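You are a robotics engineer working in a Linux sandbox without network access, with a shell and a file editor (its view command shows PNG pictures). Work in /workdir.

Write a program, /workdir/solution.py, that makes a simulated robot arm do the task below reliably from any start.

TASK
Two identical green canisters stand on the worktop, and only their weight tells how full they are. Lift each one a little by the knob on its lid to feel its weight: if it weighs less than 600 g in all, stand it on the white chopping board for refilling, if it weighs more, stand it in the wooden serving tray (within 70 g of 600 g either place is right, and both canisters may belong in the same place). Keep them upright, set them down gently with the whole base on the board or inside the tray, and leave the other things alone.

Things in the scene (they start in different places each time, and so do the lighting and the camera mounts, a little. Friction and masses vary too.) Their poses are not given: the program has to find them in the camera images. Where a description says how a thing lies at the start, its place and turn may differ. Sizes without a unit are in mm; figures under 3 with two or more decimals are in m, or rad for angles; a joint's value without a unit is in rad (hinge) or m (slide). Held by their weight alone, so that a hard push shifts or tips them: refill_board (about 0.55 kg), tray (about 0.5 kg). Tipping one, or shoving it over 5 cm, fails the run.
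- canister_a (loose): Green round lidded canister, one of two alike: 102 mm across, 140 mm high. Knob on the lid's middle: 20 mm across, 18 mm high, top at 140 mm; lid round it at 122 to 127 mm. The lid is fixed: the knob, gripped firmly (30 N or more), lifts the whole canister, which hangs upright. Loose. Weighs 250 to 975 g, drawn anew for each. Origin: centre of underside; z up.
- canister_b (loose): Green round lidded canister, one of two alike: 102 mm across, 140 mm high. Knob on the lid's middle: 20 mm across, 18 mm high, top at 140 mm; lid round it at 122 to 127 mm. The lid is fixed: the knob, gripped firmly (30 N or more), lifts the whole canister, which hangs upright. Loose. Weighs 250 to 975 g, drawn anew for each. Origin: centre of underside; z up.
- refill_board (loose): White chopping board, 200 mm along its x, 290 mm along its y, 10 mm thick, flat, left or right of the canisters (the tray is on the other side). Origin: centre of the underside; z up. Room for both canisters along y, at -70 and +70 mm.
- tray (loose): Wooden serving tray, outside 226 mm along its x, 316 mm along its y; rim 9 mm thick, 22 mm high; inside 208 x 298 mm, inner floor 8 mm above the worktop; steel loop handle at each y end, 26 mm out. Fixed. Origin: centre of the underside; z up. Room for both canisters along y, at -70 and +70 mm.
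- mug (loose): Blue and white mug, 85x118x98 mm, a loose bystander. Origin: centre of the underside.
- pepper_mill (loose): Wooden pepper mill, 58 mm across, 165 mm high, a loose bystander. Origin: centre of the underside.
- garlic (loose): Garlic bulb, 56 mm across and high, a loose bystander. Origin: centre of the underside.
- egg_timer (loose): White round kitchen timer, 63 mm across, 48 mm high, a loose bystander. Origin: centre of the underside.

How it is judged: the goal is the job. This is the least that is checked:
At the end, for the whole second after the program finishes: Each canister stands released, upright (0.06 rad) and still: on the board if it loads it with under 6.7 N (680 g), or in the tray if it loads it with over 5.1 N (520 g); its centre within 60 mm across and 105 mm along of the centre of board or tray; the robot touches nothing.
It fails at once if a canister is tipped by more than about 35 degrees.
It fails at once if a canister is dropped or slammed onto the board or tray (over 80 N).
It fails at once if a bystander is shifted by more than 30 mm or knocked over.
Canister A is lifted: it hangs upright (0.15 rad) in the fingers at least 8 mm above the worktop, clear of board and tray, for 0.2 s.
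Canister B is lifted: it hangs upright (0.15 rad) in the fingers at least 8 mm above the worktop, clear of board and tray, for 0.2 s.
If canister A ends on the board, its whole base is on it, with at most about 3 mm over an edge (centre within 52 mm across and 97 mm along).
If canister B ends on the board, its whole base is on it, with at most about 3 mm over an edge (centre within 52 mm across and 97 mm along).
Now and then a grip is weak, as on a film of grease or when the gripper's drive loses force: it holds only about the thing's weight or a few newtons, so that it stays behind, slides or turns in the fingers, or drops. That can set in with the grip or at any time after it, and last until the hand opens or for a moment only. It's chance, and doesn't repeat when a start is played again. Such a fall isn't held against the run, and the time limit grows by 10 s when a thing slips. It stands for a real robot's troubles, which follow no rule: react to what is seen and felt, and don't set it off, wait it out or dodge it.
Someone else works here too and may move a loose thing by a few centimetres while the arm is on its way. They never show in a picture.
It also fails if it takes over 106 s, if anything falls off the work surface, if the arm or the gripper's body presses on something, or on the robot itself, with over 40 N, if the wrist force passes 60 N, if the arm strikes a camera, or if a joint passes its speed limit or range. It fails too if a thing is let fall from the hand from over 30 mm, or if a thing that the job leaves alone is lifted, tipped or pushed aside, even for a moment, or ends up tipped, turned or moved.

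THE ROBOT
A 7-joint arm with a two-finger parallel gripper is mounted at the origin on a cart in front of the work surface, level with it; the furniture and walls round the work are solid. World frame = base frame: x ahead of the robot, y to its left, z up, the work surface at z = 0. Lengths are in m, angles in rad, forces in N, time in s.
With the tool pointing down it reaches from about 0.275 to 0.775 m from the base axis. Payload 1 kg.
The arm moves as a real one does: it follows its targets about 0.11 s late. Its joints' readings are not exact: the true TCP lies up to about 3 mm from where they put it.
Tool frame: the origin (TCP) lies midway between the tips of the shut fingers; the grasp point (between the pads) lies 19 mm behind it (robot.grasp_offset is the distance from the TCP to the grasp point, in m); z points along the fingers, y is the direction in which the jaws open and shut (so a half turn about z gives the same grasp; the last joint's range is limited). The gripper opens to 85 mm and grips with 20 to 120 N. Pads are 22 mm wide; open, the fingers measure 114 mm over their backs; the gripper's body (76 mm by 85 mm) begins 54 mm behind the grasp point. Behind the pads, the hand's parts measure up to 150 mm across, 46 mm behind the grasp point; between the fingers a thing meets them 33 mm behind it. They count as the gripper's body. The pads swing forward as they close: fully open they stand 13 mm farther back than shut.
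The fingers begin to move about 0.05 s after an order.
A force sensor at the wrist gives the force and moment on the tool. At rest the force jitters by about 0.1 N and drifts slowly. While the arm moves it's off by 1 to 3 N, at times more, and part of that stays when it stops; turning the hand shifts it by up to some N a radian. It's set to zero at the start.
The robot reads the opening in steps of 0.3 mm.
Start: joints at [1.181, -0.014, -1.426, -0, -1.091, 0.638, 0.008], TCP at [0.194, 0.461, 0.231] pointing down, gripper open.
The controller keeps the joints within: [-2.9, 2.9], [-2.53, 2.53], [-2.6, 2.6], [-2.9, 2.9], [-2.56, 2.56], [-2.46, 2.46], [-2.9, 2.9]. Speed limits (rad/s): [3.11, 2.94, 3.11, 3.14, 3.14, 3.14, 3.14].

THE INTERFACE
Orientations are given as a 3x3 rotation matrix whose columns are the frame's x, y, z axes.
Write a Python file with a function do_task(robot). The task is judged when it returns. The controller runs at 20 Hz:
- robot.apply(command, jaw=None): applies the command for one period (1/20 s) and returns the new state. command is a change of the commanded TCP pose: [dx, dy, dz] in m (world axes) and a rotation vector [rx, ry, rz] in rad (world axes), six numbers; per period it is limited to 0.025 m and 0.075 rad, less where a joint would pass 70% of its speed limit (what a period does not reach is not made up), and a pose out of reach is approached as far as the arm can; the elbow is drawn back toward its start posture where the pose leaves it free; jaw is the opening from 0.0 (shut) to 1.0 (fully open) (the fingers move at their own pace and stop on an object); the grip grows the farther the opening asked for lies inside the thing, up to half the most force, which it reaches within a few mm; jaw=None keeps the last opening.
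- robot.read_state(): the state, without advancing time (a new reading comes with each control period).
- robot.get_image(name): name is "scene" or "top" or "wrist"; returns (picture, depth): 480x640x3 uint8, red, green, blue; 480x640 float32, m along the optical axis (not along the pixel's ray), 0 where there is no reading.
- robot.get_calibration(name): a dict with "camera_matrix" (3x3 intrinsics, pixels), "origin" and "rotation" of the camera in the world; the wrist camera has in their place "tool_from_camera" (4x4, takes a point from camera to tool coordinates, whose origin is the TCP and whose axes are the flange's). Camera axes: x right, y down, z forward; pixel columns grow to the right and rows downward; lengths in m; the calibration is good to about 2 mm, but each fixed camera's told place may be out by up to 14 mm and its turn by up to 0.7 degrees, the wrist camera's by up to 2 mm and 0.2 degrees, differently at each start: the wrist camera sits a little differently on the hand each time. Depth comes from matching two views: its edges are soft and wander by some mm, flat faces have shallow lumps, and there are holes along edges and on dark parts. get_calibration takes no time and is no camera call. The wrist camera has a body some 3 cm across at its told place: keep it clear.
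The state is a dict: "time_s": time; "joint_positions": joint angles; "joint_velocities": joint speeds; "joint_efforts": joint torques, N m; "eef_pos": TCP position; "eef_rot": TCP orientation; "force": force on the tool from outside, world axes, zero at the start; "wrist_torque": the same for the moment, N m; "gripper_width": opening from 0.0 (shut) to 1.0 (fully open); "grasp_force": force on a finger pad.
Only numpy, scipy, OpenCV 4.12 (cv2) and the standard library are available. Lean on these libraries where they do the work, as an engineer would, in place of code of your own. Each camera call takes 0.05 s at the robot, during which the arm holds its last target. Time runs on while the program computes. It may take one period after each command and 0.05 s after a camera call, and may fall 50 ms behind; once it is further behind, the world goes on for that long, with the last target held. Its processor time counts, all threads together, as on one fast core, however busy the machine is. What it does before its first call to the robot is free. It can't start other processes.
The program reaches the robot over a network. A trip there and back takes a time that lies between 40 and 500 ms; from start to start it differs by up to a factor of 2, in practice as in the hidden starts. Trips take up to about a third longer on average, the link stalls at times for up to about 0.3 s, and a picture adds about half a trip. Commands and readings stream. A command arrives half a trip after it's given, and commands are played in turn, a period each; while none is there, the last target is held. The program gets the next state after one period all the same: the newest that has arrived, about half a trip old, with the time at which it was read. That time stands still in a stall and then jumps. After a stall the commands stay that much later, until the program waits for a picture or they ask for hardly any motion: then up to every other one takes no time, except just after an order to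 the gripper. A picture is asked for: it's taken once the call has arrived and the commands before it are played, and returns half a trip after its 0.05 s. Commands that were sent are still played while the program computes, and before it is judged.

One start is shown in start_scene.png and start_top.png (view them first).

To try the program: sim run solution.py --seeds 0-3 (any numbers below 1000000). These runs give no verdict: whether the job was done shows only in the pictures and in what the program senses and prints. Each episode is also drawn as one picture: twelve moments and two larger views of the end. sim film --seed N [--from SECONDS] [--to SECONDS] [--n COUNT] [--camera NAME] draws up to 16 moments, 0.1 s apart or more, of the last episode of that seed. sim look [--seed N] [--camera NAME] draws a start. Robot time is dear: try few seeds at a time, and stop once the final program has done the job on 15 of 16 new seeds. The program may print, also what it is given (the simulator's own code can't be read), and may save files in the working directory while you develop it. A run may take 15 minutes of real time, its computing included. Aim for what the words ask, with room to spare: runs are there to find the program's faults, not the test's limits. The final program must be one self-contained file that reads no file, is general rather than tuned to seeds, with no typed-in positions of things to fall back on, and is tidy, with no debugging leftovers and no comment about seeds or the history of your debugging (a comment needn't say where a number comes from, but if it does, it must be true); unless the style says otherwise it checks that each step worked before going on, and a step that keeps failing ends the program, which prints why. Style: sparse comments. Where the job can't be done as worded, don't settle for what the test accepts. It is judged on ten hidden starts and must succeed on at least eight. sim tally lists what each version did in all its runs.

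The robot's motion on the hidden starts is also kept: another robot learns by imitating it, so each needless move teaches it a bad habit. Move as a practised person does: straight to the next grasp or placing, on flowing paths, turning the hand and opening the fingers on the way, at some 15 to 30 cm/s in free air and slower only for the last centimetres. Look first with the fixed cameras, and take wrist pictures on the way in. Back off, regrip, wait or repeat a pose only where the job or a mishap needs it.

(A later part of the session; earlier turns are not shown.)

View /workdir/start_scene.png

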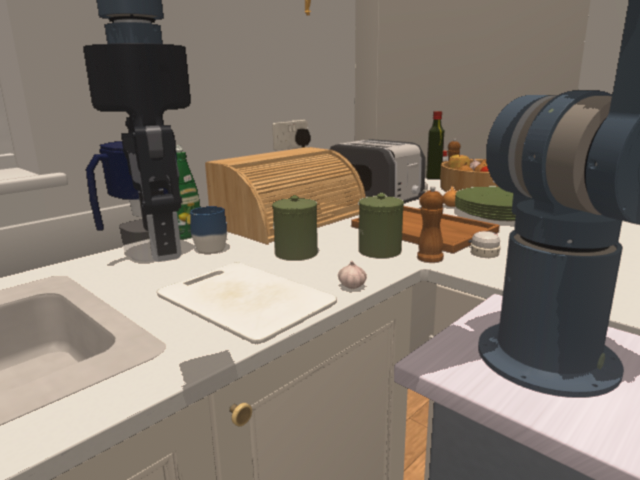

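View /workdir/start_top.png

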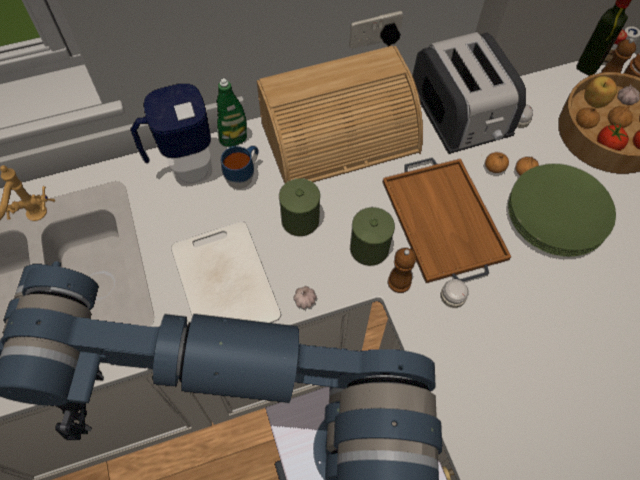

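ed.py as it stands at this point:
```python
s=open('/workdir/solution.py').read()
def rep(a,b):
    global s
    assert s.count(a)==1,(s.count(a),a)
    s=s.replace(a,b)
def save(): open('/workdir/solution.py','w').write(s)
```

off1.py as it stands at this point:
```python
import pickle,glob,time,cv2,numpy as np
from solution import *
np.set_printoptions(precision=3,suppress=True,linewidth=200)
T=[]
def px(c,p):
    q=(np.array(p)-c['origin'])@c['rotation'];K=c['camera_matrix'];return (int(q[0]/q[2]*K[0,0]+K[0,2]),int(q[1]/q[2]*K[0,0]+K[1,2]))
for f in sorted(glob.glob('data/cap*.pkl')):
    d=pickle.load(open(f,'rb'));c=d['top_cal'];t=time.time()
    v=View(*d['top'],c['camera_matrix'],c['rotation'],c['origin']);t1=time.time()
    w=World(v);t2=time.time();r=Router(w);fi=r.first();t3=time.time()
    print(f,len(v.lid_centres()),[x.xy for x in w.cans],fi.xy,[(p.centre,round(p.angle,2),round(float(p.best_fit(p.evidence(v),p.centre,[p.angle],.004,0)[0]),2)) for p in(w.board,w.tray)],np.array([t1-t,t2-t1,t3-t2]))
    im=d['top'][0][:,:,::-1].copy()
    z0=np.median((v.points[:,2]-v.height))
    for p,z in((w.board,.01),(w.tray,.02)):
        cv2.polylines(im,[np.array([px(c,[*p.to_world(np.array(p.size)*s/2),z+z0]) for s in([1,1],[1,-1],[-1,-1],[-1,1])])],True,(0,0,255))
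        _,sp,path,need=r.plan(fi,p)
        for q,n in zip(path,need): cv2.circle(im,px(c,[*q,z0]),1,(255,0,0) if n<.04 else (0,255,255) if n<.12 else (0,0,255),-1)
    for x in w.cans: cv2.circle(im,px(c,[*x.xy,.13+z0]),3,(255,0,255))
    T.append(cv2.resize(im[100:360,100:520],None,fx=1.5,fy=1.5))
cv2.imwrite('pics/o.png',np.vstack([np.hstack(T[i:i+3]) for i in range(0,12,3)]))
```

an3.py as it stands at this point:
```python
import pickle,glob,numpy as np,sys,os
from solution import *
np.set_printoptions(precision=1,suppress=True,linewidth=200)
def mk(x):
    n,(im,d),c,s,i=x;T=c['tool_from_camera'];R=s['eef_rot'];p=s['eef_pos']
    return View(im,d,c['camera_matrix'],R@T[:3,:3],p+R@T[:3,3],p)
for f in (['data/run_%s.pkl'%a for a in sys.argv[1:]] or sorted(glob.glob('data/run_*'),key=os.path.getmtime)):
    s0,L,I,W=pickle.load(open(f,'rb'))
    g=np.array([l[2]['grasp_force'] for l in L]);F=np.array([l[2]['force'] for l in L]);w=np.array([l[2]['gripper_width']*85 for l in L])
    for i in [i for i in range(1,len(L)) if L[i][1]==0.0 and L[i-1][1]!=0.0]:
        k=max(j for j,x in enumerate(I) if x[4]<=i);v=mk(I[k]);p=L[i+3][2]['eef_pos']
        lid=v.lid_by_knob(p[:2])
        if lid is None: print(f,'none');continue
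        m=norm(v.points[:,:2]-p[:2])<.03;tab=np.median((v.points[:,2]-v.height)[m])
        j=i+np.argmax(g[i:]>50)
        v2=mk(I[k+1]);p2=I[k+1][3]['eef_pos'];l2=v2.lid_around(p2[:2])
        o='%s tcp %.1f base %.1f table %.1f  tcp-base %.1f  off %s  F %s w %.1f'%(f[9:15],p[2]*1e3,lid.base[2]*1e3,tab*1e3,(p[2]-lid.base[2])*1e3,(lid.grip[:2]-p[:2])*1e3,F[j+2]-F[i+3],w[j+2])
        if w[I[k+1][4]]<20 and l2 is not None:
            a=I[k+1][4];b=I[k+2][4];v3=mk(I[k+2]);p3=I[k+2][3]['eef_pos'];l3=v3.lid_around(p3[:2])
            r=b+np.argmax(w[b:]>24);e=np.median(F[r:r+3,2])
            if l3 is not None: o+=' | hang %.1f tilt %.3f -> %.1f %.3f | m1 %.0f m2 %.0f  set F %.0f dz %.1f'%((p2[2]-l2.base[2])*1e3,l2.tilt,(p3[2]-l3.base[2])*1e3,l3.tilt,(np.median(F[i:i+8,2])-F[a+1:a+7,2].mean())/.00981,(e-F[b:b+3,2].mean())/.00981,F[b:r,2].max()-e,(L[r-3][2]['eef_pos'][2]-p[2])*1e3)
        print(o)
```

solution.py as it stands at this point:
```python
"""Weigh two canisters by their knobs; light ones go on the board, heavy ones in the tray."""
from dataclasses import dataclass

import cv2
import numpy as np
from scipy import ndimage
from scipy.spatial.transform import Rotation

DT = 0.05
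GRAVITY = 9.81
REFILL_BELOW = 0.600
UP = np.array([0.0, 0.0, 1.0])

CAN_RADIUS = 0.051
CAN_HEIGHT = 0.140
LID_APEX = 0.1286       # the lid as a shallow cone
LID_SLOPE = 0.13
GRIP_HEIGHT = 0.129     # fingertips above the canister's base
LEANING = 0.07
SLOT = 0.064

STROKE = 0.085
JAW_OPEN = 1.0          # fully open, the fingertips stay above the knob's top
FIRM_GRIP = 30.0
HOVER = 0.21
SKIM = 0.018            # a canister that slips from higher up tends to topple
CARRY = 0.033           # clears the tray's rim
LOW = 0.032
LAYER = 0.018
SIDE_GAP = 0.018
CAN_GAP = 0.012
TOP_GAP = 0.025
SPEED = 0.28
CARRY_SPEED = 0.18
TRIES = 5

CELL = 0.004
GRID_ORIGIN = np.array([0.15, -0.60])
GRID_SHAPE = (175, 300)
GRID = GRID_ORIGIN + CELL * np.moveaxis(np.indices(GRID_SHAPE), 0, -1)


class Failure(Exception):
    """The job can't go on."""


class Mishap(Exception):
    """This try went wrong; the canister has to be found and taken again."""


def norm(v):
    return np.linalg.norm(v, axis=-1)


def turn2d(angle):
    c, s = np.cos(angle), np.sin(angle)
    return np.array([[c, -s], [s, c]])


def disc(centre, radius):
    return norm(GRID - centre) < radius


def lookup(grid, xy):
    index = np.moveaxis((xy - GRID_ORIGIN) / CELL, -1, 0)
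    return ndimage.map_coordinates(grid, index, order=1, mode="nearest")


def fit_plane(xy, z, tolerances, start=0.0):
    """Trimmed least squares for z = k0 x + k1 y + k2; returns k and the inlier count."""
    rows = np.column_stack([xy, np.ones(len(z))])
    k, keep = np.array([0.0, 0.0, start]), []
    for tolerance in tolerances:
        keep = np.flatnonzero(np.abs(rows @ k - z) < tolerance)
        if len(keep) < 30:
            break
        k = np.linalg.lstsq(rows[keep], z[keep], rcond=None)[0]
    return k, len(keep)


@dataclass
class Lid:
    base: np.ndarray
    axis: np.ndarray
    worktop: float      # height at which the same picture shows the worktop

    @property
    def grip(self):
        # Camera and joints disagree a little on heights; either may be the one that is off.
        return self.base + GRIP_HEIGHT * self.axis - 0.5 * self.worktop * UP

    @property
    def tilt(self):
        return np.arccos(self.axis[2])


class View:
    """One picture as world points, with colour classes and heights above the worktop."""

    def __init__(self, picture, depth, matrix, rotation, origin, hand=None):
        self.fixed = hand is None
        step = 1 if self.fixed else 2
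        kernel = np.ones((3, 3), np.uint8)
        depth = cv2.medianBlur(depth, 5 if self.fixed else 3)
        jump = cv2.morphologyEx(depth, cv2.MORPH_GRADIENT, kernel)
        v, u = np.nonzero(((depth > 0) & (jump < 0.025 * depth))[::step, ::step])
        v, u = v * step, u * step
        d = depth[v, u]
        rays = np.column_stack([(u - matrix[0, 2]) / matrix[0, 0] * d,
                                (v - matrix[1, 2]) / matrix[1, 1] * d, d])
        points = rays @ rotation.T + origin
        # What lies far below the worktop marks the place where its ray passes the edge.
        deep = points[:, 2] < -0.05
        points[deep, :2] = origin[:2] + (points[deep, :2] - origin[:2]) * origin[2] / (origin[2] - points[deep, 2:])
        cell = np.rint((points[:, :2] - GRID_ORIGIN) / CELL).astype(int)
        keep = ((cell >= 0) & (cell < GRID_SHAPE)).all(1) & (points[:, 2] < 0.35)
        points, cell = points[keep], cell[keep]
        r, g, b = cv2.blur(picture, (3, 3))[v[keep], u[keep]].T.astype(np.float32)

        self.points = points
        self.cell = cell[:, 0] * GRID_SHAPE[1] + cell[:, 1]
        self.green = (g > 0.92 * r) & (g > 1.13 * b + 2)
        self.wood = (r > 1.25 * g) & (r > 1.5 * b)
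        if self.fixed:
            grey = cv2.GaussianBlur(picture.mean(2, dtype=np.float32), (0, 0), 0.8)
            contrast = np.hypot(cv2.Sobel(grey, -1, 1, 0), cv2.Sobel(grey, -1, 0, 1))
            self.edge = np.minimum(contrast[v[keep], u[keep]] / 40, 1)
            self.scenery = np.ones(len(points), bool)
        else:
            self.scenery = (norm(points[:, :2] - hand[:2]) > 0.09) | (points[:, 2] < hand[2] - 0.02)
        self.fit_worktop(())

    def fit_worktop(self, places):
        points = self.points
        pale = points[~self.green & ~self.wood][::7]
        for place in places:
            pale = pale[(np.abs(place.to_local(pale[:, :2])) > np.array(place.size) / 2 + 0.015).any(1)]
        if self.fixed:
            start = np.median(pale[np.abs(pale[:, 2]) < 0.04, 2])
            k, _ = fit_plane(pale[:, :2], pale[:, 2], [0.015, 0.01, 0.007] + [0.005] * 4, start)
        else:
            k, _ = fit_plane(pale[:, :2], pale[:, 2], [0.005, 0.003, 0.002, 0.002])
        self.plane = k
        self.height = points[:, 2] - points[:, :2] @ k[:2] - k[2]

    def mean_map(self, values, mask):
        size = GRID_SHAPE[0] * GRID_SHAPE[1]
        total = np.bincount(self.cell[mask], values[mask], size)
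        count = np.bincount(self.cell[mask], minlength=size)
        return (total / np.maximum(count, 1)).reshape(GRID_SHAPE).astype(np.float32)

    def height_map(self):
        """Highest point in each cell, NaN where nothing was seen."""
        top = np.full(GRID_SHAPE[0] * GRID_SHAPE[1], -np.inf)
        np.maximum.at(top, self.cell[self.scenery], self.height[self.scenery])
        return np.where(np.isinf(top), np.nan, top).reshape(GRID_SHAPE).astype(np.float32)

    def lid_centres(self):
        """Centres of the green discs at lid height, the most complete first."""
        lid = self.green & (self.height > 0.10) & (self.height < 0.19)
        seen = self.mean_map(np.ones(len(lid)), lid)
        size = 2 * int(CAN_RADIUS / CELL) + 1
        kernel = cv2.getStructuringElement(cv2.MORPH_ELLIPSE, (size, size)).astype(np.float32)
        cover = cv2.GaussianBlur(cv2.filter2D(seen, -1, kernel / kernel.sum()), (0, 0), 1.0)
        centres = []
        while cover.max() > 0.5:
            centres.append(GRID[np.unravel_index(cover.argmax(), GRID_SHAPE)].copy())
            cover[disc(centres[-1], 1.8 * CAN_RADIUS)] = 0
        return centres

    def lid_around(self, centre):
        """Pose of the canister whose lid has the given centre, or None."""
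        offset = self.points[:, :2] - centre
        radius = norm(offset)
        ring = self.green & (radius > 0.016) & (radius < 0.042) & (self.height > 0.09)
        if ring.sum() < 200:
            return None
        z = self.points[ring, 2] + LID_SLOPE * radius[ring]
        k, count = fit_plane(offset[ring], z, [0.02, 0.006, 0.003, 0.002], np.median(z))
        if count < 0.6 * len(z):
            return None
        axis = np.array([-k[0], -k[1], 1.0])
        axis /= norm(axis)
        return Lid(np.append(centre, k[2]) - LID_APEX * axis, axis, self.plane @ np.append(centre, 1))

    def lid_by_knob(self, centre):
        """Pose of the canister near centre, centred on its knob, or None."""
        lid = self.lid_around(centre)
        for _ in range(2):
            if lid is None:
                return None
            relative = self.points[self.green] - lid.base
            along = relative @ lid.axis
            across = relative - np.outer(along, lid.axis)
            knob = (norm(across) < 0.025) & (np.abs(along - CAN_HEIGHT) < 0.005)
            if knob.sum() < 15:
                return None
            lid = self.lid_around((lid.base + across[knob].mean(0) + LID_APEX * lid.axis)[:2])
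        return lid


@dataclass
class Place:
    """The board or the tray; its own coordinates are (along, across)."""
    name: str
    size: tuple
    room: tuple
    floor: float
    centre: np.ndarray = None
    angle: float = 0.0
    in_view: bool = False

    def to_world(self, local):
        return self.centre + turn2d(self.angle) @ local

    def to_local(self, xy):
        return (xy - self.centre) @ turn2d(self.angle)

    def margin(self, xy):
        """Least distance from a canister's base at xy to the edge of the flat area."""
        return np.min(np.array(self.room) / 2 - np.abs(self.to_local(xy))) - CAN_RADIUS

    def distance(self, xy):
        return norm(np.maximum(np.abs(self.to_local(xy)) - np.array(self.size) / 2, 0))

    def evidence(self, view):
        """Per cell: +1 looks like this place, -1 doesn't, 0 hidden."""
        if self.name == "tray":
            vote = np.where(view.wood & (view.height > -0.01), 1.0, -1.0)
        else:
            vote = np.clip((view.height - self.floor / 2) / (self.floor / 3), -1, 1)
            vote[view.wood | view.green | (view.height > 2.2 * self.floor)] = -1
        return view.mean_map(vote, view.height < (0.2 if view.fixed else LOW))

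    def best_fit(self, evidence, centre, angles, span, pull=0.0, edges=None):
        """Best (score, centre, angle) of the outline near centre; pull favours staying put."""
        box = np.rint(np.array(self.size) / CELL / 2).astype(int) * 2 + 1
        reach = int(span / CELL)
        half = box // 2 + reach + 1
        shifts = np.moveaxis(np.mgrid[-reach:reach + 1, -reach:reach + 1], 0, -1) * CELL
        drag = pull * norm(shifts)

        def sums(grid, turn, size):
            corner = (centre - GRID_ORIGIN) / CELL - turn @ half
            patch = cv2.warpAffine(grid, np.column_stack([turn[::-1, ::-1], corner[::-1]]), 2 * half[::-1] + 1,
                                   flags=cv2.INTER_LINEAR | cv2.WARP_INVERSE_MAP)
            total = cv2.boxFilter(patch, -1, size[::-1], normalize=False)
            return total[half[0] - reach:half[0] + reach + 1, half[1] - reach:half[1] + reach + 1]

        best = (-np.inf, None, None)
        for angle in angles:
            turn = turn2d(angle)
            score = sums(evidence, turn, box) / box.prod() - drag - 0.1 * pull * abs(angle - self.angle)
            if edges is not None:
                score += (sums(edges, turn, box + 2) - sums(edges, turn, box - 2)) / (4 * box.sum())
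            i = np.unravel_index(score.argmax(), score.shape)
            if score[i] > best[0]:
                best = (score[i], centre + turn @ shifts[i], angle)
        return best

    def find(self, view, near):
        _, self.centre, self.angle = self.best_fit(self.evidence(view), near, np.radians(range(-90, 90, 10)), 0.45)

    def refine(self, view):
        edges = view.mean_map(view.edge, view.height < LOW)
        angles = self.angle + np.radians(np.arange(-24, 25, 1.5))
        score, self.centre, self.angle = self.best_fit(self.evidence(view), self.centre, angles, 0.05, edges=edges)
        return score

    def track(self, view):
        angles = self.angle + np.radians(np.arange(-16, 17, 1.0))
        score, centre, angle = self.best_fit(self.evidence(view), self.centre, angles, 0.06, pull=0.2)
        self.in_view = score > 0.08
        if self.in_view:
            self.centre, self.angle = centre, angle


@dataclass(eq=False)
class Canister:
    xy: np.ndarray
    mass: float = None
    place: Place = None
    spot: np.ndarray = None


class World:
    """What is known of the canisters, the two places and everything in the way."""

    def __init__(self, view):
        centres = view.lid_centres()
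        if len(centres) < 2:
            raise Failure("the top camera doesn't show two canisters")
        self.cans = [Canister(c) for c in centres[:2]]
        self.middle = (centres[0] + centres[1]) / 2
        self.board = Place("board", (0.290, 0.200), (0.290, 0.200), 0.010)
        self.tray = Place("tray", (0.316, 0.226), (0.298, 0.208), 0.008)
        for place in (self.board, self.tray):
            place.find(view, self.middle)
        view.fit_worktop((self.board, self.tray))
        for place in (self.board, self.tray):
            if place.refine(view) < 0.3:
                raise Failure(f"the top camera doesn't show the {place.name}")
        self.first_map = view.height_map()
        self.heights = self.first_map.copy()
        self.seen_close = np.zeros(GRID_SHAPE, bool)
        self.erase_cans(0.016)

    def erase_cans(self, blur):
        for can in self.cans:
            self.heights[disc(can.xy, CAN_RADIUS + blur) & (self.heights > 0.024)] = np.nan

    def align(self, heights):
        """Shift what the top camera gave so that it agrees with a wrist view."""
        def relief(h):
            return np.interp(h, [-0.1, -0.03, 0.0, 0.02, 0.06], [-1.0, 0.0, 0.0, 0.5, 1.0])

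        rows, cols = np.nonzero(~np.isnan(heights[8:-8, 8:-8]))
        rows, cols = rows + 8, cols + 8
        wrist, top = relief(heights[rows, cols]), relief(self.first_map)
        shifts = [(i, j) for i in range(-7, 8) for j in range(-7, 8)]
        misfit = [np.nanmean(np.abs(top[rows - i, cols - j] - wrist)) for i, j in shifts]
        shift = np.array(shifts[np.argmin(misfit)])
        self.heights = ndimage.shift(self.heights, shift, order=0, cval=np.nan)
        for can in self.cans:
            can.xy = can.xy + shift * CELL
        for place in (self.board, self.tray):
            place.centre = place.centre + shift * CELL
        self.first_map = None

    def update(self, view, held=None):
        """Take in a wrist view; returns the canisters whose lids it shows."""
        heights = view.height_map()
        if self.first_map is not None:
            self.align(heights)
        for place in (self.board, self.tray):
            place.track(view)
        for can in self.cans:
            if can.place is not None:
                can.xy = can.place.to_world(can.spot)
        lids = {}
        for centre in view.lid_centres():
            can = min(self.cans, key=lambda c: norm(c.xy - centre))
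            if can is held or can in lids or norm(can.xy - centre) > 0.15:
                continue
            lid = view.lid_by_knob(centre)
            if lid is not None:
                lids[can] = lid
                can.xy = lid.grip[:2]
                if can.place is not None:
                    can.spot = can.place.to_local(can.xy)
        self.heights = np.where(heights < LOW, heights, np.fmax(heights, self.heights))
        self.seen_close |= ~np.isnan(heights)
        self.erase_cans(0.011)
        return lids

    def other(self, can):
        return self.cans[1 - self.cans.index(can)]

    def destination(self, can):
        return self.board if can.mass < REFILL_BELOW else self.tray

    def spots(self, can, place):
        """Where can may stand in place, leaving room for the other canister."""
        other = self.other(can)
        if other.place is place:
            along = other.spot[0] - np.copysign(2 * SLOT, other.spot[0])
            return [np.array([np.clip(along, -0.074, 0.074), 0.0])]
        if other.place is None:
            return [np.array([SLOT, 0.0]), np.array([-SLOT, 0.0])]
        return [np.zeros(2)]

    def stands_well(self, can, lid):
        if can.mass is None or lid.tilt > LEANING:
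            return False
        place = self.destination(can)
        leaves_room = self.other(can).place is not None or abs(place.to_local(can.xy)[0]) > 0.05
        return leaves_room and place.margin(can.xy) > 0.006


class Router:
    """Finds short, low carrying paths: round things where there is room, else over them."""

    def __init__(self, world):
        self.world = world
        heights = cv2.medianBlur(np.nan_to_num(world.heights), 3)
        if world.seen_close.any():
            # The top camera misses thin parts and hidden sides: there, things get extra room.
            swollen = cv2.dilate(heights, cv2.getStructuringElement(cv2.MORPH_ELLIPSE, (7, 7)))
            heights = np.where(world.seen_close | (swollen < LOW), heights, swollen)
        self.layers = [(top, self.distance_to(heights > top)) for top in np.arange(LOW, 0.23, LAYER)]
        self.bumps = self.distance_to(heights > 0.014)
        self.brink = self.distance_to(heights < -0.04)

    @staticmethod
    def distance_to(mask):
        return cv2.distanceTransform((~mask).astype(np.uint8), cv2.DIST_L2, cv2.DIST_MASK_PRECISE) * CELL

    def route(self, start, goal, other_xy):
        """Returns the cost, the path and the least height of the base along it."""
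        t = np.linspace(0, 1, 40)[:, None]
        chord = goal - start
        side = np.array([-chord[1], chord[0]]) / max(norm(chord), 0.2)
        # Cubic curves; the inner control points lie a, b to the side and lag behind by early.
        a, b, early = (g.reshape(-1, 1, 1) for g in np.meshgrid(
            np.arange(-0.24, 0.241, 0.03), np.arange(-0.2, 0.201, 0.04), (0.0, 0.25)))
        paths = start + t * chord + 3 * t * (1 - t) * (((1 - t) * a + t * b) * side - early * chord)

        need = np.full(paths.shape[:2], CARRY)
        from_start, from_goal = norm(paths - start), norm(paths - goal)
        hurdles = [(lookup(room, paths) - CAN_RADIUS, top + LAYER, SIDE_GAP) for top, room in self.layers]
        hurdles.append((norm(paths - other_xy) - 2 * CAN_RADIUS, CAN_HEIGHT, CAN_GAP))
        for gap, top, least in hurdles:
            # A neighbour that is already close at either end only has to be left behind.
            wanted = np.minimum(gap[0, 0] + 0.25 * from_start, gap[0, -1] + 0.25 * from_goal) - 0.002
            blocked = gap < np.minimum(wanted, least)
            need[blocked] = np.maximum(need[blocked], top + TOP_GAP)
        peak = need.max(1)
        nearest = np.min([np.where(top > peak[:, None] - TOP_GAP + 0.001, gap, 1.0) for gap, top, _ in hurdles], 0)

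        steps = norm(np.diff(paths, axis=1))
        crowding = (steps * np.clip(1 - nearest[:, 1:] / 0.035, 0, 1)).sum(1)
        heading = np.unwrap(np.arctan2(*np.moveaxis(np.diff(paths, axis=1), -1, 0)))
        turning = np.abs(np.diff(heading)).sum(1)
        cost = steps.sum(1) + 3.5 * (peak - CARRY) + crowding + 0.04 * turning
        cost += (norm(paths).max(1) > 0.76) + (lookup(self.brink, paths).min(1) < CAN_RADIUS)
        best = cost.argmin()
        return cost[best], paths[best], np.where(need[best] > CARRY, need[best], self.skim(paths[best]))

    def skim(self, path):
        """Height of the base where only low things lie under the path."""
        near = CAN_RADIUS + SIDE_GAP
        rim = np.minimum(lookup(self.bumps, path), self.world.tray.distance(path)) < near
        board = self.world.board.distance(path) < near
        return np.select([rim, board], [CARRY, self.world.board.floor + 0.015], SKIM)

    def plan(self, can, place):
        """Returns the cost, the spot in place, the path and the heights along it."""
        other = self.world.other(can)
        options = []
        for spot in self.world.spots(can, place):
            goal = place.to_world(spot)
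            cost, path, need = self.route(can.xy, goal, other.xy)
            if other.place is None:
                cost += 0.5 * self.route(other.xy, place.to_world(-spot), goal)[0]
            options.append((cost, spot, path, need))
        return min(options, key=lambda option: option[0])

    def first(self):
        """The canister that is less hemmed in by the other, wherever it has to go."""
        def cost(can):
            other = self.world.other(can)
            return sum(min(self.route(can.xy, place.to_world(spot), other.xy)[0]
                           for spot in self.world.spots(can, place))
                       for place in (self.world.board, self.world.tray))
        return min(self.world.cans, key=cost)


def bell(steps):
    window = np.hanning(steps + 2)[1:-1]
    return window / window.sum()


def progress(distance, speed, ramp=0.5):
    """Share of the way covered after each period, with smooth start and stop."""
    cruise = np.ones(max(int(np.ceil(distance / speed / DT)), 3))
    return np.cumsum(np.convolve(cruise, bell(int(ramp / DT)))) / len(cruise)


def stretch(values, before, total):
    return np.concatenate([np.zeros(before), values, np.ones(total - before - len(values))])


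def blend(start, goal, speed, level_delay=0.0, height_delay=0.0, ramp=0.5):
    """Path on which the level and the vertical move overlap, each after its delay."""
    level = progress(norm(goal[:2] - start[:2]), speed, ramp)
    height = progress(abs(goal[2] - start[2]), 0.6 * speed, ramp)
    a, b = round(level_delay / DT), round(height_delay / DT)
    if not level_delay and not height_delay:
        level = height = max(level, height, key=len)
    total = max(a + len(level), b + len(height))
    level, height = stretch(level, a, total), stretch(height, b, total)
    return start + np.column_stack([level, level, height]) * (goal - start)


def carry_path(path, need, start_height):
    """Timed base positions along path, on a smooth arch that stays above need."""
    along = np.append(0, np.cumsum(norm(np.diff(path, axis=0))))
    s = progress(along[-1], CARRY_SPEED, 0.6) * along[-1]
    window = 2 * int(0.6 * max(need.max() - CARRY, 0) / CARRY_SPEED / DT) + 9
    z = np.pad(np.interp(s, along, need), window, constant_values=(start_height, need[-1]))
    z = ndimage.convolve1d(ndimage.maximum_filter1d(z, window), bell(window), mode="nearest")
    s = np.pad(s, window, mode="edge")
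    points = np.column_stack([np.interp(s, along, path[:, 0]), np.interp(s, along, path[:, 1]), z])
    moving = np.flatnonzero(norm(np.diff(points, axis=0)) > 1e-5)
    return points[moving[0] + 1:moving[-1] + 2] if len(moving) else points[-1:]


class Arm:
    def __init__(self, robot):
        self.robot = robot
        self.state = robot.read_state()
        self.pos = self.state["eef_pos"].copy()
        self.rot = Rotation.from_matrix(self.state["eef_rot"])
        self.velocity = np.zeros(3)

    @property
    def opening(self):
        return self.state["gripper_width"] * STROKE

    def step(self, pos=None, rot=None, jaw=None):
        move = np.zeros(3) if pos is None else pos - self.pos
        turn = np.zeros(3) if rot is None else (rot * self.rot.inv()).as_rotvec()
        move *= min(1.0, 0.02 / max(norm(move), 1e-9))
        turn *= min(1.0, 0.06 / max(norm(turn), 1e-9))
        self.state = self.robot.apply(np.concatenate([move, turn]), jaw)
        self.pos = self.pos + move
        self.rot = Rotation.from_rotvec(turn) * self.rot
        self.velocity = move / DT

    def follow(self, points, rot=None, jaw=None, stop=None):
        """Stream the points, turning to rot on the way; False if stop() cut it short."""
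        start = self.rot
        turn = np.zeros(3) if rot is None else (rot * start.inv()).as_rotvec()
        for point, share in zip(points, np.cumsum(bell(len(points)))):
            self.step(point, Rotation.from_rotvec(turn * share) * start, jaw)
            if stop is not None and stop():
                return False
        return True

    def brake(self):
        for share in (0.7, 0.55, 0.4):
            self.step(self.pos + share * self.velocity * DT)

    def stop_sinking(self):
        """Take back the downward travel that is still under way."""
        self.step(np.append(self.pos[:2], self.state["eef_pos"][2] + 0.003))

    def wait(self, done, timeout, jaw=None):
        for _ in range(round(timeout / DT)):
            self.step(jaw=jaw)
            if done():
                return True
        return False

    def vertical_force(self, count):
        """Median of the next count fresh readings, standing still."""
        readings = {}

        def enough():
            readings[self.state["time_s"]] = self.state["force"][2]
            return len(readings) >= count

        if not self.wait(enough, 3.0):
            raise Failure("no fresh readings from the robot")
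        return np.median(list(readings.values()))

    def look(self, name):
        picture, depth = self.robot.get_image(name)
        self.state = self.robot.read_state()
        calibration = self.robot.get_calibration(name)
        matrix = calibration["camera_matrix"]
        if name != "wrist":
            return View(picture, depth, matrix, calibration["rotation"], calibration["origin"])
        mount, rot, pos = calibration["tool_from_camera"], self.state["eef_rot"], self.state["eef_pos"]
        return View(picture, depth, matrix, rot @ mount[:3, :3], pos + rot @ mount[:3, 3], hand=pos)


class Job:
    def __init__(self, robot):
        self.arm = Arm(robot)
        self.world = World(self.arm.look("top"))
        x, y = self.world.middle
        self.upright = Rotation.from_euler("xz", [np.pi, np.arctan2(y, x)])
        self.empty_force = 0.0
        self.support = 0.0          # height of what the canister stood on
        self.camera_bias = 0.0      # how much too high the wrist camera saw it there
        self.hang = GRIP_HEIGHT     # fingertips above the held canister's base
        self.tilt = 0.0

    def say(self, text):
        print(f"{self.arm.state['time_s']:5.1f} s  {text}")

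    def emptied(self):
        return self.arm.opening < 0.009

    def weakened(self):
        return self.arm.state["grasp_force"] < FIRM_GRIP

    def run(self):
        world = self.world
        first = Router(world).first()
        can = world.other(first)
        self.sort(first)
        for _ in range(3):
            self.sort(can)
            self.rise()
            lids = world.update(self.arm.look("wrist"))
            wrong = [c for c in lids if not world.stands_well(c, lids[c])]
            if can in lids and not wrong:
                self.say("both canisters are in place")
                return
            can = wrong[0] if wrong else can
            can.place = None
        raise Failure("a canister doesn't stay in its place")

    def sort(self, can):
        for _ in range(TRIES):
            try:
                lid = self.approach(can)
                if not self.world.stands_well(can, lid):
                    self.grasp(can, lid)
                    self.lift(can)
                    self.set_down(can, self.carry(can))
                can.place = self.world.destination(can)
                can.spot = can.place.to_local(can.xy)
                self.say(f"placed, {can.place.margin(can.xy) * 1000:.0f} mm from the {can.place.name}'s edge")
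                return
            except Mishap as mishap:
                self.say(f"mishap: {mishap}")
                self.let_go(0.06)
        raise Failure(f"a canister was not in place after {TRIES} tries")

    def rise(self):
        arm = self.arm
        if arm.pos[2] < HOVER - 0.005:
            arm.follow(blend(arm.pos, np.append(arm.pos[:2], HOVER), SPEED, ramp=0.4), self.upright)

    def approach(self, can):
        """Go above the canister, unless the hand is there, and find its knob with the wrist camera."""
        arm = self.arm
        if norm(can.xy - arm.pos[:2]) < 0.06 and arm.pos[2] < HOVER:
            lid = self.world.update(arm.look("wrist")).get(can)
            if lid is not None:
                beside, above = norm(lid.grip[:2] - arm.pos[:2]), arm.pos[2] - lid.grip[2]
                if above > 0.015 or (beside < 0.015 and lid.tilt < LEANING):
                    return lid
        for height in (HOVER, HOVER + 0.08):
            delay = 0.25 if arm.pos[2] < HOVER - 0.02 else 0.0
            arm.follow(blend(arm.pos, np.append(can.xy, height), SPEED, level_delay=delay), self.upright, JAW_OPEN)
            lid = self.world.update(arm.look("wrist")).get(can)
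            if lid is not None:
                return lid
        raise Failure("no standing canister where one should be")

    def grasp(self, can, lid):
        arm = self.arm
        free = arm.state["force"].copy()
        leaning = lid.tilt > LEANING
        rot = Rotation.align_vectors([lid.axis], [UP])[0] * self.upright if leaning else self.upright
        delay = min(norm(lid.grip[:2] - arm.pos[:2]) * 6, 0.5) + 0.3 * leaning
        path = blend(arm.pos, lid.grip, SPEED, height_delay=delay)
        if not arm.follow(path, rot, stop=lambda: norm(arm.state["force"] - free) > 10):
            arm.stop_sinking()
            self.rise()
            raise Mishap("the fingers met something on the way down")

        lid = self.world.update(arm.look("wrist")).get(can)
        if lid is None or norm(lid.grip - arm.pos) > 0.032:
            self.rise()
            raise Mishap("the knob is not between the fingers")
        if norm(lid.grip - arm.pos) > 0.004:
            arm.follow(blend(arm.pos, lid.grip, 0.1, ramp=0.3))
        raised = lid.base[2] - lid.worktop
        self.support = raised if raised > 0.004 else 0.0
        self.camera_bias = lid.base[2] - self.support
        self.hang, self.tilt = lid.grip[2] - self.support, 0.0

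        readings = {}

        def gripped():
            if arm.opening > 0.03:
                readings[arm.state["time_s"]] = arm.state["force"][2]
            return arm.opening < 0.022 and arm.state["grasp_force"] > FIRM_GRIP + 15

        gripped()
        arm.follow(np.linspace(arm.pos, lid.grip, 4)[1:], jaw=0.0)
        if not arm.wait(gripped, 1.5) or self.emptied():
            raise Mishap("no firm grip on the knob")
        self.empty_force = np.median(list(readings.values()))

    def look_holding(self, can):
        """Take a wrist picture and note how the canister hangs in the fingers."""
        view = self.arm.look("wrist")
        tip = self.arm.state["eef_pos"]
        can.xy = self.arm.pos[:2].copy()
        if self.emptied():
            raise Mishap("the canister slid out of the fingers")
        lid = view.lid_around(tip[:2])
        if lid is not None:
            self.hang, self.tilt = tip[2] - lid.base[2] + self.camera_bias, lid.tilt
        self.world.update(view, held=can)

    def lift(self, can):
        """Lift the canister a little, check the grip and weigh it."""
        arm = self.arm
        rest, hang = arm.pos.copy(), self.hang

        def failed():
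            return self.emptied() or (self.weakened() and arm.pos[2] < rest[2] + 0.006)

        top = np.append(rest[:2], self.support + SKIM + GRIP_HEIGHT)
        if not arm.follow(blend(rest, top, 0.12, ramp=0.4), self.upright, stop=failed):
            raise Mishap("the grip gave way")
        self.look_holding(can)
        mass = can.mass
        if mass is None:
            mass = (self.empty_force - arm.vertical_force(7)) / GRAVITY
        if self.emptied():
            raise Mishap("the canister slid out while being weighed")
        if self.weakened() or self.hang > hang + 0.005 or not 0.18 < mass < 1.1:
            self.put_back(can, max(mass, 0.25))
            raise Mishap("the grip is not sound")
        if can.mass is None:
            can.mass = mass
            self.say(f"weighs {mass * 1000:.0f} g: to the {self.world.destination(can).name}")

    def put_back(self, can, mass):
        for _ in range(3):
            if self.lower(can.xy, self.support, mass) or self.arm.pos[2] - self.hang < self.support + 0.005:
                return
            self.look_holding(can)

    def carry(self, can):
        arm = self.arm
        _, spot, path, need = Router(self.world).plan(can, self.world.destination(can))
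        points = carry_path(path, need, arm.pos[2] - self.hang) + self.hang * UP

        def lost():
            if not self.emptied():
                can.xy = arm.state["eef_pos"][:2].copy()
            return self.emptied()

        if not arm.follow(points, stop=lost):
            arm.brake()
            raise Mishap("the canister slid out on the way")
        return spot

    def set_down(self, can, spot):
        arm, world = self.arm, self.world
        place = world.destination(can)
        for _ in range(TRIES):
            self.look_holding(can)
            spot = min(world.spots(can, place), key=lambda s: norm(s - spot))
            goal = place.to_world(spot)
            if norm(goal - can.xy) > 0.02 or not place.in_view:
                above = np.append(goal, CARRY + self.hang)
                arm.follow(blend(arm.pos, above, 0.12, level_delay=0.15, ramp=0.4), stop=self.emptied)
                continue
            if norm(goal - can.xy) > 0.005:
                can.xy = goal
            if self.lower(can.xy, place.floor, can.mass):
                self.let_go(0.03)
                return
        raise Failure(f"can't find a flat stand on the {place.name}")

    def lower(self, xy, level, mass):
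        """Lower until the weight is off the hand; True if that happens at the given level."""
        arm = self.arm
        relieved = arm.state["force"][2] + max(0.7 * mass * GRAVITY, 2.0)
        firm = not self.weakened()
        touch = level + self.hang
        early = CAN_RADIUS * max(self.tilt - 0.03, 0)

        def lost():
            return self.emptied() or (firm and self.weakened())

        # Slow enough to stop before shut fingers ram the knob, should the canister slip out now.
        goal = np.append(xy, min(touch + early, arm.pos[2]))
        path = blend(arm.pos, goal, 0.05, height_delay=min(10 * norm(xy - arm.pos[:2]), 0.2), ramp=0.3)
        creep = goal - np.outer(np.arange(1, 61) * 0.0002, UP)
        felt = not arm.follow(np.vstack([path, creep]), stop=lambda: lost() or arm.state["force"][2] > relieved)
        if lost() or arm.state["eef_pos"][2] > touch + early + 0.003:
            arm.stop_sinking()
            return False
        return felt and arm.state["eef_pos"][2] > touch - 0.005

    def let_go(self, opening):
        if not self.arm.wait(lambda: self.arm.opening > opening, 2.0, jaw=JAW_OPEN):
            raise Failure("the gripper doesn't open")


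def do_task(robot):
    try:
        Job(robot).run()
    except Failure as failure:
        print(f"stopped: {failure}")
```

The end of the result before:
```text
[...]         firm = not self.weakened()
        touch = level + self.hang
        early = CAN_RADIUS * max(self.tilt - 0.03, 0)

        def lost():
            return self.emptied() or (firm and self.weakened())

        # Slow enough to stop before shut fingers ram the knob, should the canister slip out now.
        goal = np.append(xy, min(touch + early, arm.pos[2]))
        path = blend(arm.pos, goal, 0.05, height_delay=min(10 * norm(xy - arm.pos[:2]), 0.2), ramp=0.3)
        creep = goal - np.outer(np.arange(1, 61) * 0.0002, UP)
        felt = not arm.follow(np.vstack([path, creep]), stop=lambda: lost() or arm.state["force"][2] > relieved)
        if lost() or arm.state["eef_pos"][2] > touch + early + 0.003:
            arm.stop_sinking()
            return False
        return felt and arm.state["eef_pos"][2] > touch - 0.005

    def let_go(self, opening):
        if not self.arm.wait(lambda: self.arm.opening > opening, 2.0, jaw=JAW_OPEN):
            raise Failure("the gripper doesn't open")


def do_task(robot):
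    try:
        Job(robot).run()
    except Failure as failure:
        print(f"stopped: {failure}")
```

```bash
cd /workdir; python3 - <<'E'
from ed import *
rep("pale = points[~self.green & ~self.wood][::7]","pale = points[~self.wood][::7]")
rep("vote[view.wood | view.green | (view.height","vote[view.wood | (view.height")
rep("(self.heights > 0.024)","(self.heights > 0.012)")
save()
E
cat > off4.py <<'E'
import pickle,glob,numpy as np,cv2,solution
from solution import *
np.set_printoptions(precision=2,suppress=True,linewidth=200)
src=open('solution.py').read().replace("        self.points = points\n","        self.points = points; self.rgb=np.c_[r,g,b]\n");exec(src)
def mk(x):
    n,(im,d),c,s,i=x
    if n=='top': return View(im,d,c['camera_matrix'],c['rotation'],c['origin'])
    T=c['tool_from_camera'];R=s['eef_rot'];p=s['eef_pos']
    return View(im,d,c['camera_matrix'],R@T[:3,:3],p+R@T[:3,3],p)
import sys
for f in (['data/run_%s.pkl'%a for a in sys.argv[1:]] or sorted(glob.glob('data/run_*'))):
    s0,L,I,W=pickle.load(open(f,'rb'));v=mk(I[0]);w=World(v);o=f[9:15]+' sc %.2f %.2f n%d'%(w.board.refine(v),w.tray.refine(v),len(v.lid_centres()))
    for k in (0,1,2):
        if k: v=mk(I[k]);w.update(v)
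        c=min(w.cans,key=lambda c:norm(c.xy-I[1][3]['eef_pos'][:2]));m=(norm(v.points[:,:2]-c.xy)<.04)&(v.height>.11)&(v.height<.138);r,g,b=v.rgb[m].T
        o+=' | g/r %.2f g/b %.2f ok %.2f'%(np.percentile(g/r,10),np.percentile((g-2)/b,10),v.green[m].mean())
        m=(w.tray.distance(v.points[:,:2])==0)&(abs(v.height-.008)<.006)
        if m.sum()>300 and k<2: r,g,b=v.rgb[m].T;o+=' tray %.2f %.2f'%(np.percentile(r/g,15),np.percentile(r/b,15))
        if k==0: r,g,b=v.rgb[abs(v.height)<.003].T;o+=' top %.2f %.2f'%(np.median(r/g),np.median(g/b))
    print(o)
E
python3 off4.py
```

```text
190402 sc 1.22 1.39 n2 | g/r 1.08 g/b 1.39 ok 1.00 tray 1.54 2.67 top 1.02 1.04 | g/r 1.06 g/b 1.21 ok 1.00 tray 1.46 2.22 | g/r 1.06 g/b 1.21 ok 1.00
192916 sc 1.10 1.44 n2 | g/r 1.07 g/b 1.37 ok 1.00 tray 1.51 2.62 top 1.02 1.02 | g/r 1.04 g/b 1.24 ok 1.00 tray 1.44 2.27 | g/r 1.05 g/b 1.24 ok 1.00
196115 sc 1.13 1.39 n2 | g/r 1.07 g/b 1.32 ok 1.00 tray 1.48 2.37 top 1.01 1.03 | g/r 1.05 g/b 1.20 ok 1.00 tray 1.47 2.29 | g/r 1.05 g/b 1.20 ok 1.00
196690 sc 1.13 1.53 n2 | g/r 1.08 g/b 1.42 ok 1.00 tray 1.54 2.71 top 0.99 0.98 | g/r 1.04 g/b 1.23 ok 1.00 tray 1.49 2.36 | g/r 1.05 g/b 1.25 ok 1.00
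200520 sc 1.25 1.49 n2 | g/r 1.06 g/b 1.47 ok 1.00 tray 1.65 3.05 top 1.04 1.09 | g/r 1.02 g/b 1.30 ok 1.00 tray 1.59 2.55 | g/r 1.02 g/b 1.28 ok 1.00
201212 sc 1.13 1.45 n2 | g/r 1.08 g/b 1.40 ok 1.00 tray 1.56 2.85 top 1.01 0.99 | g/r 1.03 g/b 1.21 ok 1.00 tray 1.49 2.36 | g/r 1.03 g/b 1.21 ok 1.00
206539 sc 1.07 1.86 n2 | g/r 1.03 g/b 1.35 ok 1.00 tray 1.57 2.61 top 1.04 1.05 | g/r 1.04 g/b 1.29 ok 1.00 tray 1.52 2.44 | g/r 1.04 g/b 1.29 ok 1.00
207235 sc 1.34 1.60 n2 | g/r 1.07 g/b 1.41 ok 1.00 tray 1.53 2.81 top 1.03 1.05 | g/r 1.06 g/b 1.27 ok 1.00 tray 1.47 2.37 | g/r 1.05 g/b 1.26 ok 1.00
211859 sc 1.17 1.36 n2 | g/r 1.06 g/b 1.33 ok 1.00 tray 1.50 2.32 top 1.00 0.99 | g/r 1.04 g/b 1.18 ok 1.00 tray 1.46 2.14 | g/r 1.05 g/b 1.22 ok 1.00
215515 sc 1.07 1.45 n2 | g/r 1.06 g/b 1.31 ok 1.00 tray 1.47 2.40 top 1.01 0.98 | g/r 1.08 g/b 1.29 ok 1.00 tray 1.43 2.29 | g/r 1.07 g/b 1.28 ok 1.00
217091 sc 1.10 1.43 n2 | g/r 1.07 g/b 1.42 ok 1.00 tray 1.54 2.92 top 1.01 0.99 | g/r 1.04 g/b 1.24 ok 1.00 tray 1.46 2.29 | g/r 1.04 g/b 1.25 ok 1.00
219383 sc 1.29 1.36 n2 | g/r 1.09 g/b 1.39 ok 1.00 tray 1.55 2.73 top 1.01 0.99 | g/r 1.06 g/b 1.25 ok 1.00 tray 1.43 2.06 | g/r 1.07 g/b 1.25 ok 1.00
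219757 sc 1.19 1.39 n2 | g/r 1.05 g/b 1.45 ok 1.00 tray 1.58 3.00 top 0.99 0.96 | g/r 1.04 g/b 1.30 ok 1.00 tray 1.49 2.41 | g/r 1.04 g/b 1.30 ok 1.00
221062 sc 1.14 1.32 n2 | g/r 1.04 g/b 1.49 ok 1.00 tray 1.61 3.06 top 0.97 1.01 | g/r 1.00 g/b 1.29 ok 1.00 tray 1.56 2.58 | g/r 1.01 g/b 1.30 ok 1.00
221185 sc 1.42 1.54 n2 | g/r 1.06 g/b 1.40 ok 1.00 tray 1.56 2.77 top 1.04 1.05 | g/r 1.02 g/b 1.20 ok 1.00 tray 1.48 2.33 | g/r 1.04 g/b 1.22 ok 1.00
223202 sc 1.16 1.45 n2 | g/r 1.07 g/b 1.38 ok 1.00 tray 1.53 2.74 top 1.02 1.03 | g/r 1.04 g/b 1.29 ok 1.00 tray 1.48 2.35 | g/r 1.04 g/b 1.26 ok 1.00
```

```bash
cd /workdir; python3 - <<'E'
from ed import *
rep("(g > 1.13 * b + 2)","(g > 1.07 * b + 2)")
save()
E
python3 off4.py | cut -c1-26 | tr '\n' ';'; python3 off1.py | cut -c1-90
printf '\n\n_f=Router.first\nRouter.first=lambda s:s.world.other(_f(s))\n' > inj3.txt; cat solution.py inj3.txt wrap.txt > devinj.py; sim run devinj.py --seeds 13 | tee out.txt;  python3 plot.py $(grep ' log' out.txt | awk '{print $2}')
```

View /workdir/pics/p.png

```text
190402 sc 1.22 1.39 n2 | g;192916 sc 1.10 1.44 n2 | g;196115 sc 1.13 1.39 n2 | g;196690 sc 1.13 1.53 n2 | g;200520 sc 1.25 1.49 n3 | g;201212 sc 1.13 1.45 n2 | g;206539 sc 1.07 1.86 n2 | g;207235 sc 1.34 1.60 n2 | g;211859 sc 1.17 1.36 n2 | g;215515 sc 1.07 1.45 n2 | g;217091 sc 1.10 1.43 n2 | g;219383 sc 1.29 1.36 n2 | g;219757 sc 1.19 1.39 n2 | g;221062 sc 1.14 1.32 n2 | g;221185 sc 1.42 1.54 n2 | g;223202 sc 1.16 1.45 n2 | g;data/cap0_200520.pkl 3 [array([ 0.486, -0.104]), array([0.574, 0.028])] [ 0.486 -0.104] [(
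data/cap10_206539.pkl 2 [array([0.602, 0.008]), array([ 0.55, -0.1 ])] [ 0.55 -0.1 ] [(arr
data/cap11_223202.pkl 2 [array([ 0.554, -0.04 ]), array([ 0.55 , -0.192])] [ 0.55  -0.192]
data/cap1_190402.pkl 2 [array([ 0.598, -0.168]), array([ 0.53 , -0.012])] [ 0.53  -0.012] 
data/cap2_207235.pkl 2 [array([ 0.478, -0.164]), array([ 0.578, -0.08 ])] [ 0.578 -0.08 ] 
data/cap3_192916.pkl 2 [array([ 0.486, -0.176]), array([ 0.522, -0.02 ])] [ 0.522 -0.02 ] 
data/cap4_219757.pkl 2 [array([ 0.558, -0.168]), array([0.53 , 0.008])] [0.53  0.008] [(ar
data/cap5_196690.pkl 2 [array([ 0.514, -0.02 ]), array([ 0.518, -0.164])] [ 0.518 -0.164] 
data/cap6_215515.pkl 2 [array([0.566, 0.   ]), array([ 0.49 , -0.104])] [0.566 0.   ] [(ar
data/cap7_201212.pkl 2 [array([ 0.462, -0.092]), array([ 0.562, -0.184])] [ 0.562 -0.184] 
data/cap8_217091.pkl 2 [array([ 0.598, -0.132]), array([0.514, 0.   ])] [0.514 0.   ] [(ar
data/cap9_221062.pkl 2 [array([ 0.582, -0.132]), array([0.622, 0.02 ])] [ 0.582 -0.132] [(
seed 13: ran (26.41 s, 0.34 s of it while the program computed)
  peaks (forces smoothed over 0.04 s; joint_speed as a share of its limit): {'wrist_N': 14.83, 'joint_speed': 0.2}; upsets: ['canister_a was moved 32 mm at 2.5 s']
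  printed:
      7.0 s  weighs 354 g: to the board
     13.2 s  placed, 26 mm from the board's edge
     18.7 s  weighs 855 g: to the tray
     23.6 s  placed, 53 mm from the tray's edge
     25.0 s  both canisters are in place
    log 196115
seed 13 drawn, picture: /workdir/pics/film_45_13.png
1 run
```

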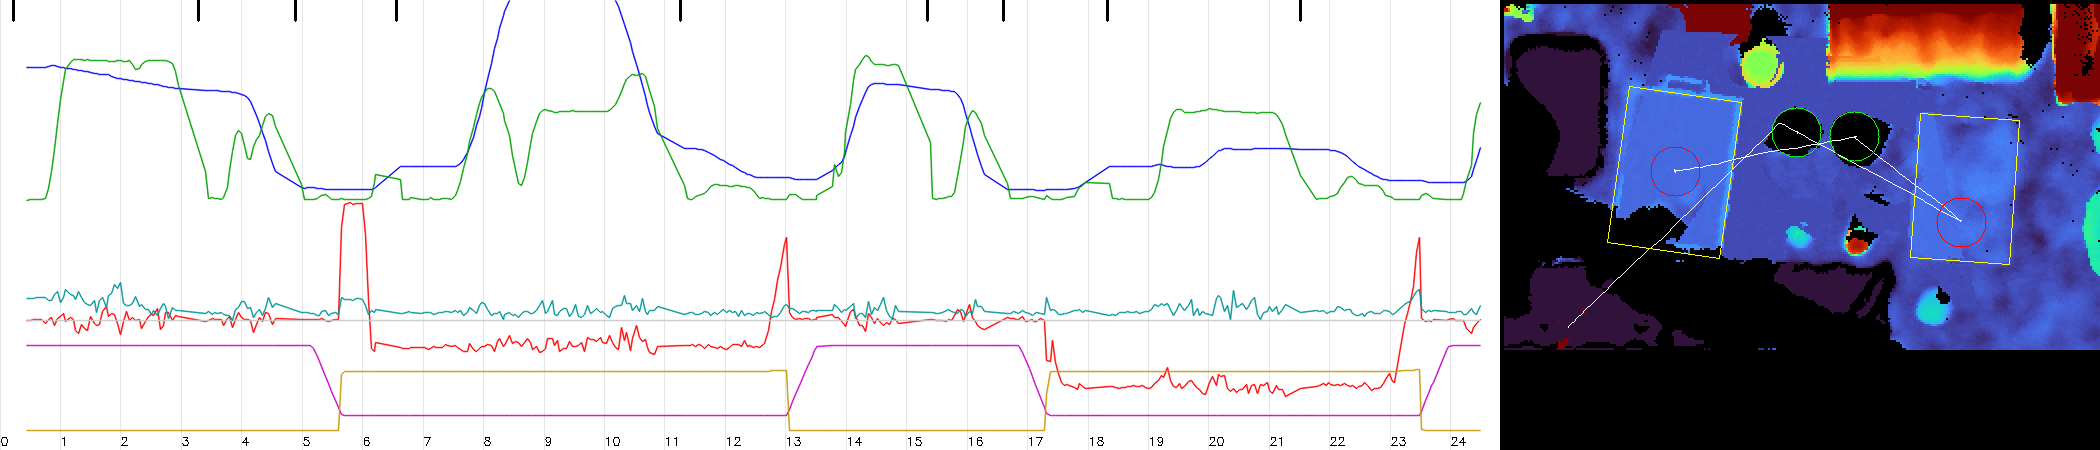

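```bash
cd /workdir; python3 - <<'E'
from ed import *
rep("(g > 1.07 * b + 2)","(g > (1.18 if self.fixed else 1.07) * b + 2)")
rep('''LOW = 0.032
''','''LOW = 0.032             # anything higher is in the way
''')
rep('''SLOT = 0.064
''','''SLOT = 0.064            # two canisters stand this far either side of the middle
''')
save()
E
python3 off4.py | cut -c21-23 | tr '\n' ';'; echo; sim run solution.py --seeds 100-107
```

```text
n2 ;n2 ;n2 ;n2 ;n2 ;n2 ;n2 ;n2 ;n2 ;n2 ;n2 ;n2 ;n2 ;n2 ;n2 ;n2 ;
seed 100: ran (23.76 s, 0.27 s of it while the program computed)
  peaks (forces smoothed over 0.04 s; joint_speed as a share of its limit): {'wrist_N': 17.06, 'joint_speed': 0.21}
  printed:
      6.5 s  weighs 907 g: to the tray
     11.9 s  placed, 34 mm from the tray's edge
     17.0 s  weighs 270 g: to the board
     21.4 s  placed, 49 mm from the board's edge
     22.4 s  both canisters are in place
seed 101: ran (23.08 s, 0.24 s of it while the program computed)
  peaks (forces smoothed over 0.04 s; joint_speed as a share of its limit): {'wrist_N': 12.52, 'joint_speed': 0.24}
  printed:
      7.1 s  weighs 504 g: to the board
     10.9 s  placed, 30 mm from the board's edge
     16.5 s  weighs 742 g: to the tray
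     20.6 s  placed, 53 mm from the tray's edge
     21.7 s  both canisters are in place
seed 102: ran (23.57 s, 0.26 s of it while the program computed)
  peaks (forces smoothed over 0.04 s; joint_speed as a share of its limit): {'wrist_N': 15.12, 'joint_speed': 0.23}; upsets: ['canister_a was moved 26 mm at 3.1 s']
  printed:
      7.0 s  weighs 735 g: to the tray
     11.9 s  placed, 34 mm from the tray's edge
     17.1 s  weighs 308 g: to the board
     21.2 s  placed, 49 mm from the board's edge
     22.2 s  both canisters are in place
seed 103: ran (23.53 s, 0.23 s of it while the program computed)
  peaks (forces smoothed over 0.04 s; joint_speed as a share of its limit): {'wrist_N': 9.5, 'joint_speed': 0.23}; upsets: ['canister_a was moved 18 mm at 3.1 s']
  printed:
      7.3 s  weighs 560 g: to the board
     11.1 s  placed, 30 mm from the board's edge
     16.6 s  weighs 361 g: to the board
     21.1 s  placed, 30 mm from the board's edge
     22.2 s  both canisters are in place
seed 104: ran (23.83 s, 0.27 s of it while the program computed)
  peaks (forces smoothed over 0.04 s; joint_speed as a share of its limit): {'wrist_N': 16.57, 'joint_speed': 0.23}
  printed:
      6.8 s  weighs 949 g: to the tray
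     12.3 s  placed, 34 mm from the tray's edge
     17.1 s  weighs 559 g: to the board
     21.4 s  placed, 45 mm from the board's edge
     22.5 s  both canisters are in place
seed 105: ran (24.08 s, 0.24 s of it while the program computed)
  peaks (forces smoothed over 0.04 s; joint_speed as a share of its limit): {'wrist_N': 10.33, 'joint_speed': 0.2}; upsets: ['canister_a was moved 29 mm at 4.3 s']
  printed:
      6.7 s  weighs 691 g: to the tray
     11.9 s  placed, 34 mm from the tray's edge
     17.2 s  weighs 599 g: to the board
     21.6 s  placed, 49 mm from the board's edge
     22.7 s  both canisters are in place
seed 106: ran (24.73 s, 0.28 s of it while the program computed)
  peaks (forces smoothed over 0.04 s; joint_speed as a share of its limit): {'wrist_N': 9.59, 'joint_speed': 0.24}
  printed:
      7.0 s  weighs 886 g: to the tray
     11.5 s  placed, 30 mm from the tray's edge
     17.1 s  weighs 685 g: to the tray
     22.3 s  placed, 38 mm from the tray's edge
     23.4 s  both canisters are in place
seed 107: ran (22.48 s, 0.24 s of it while the program computed)
  peaks (forces smoothed over 0.04 s; joint_speed as a share of its limit): {'wrist_N': 9.44, 'joint_speed': 0.21}
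  printed:
      6.9 s  weighs 879 g: to the tray
     10.9 s  placed, 34 mm from the tray's edge
     16.4 s  weighs 325 g: to the board
     20.1 s  placed, 45 mm from the board's edge
     21.1 s  both canisters are in place
seed 100 drawn, picture: /workdir/pics/film_53_100.png
seed 101 drawn, picture: /workdir/pics/film_53_101.png
seed 102 drawn, picture: /workdir/pics/film_53_102.png
seed 103 drawn, picture: /workdir/pics/film_53_103.png
seed 104 drawn, picture: /workdir/pics/film_53_104.png
seed 105 drawn, picture: /workdir/pics/film_53_105.png
seed 106 drawn, picture: /workdir/pics/film_53_106.png
seed 107 drawn, picture: /workdir/pics/film_53_107.png
8 run
```

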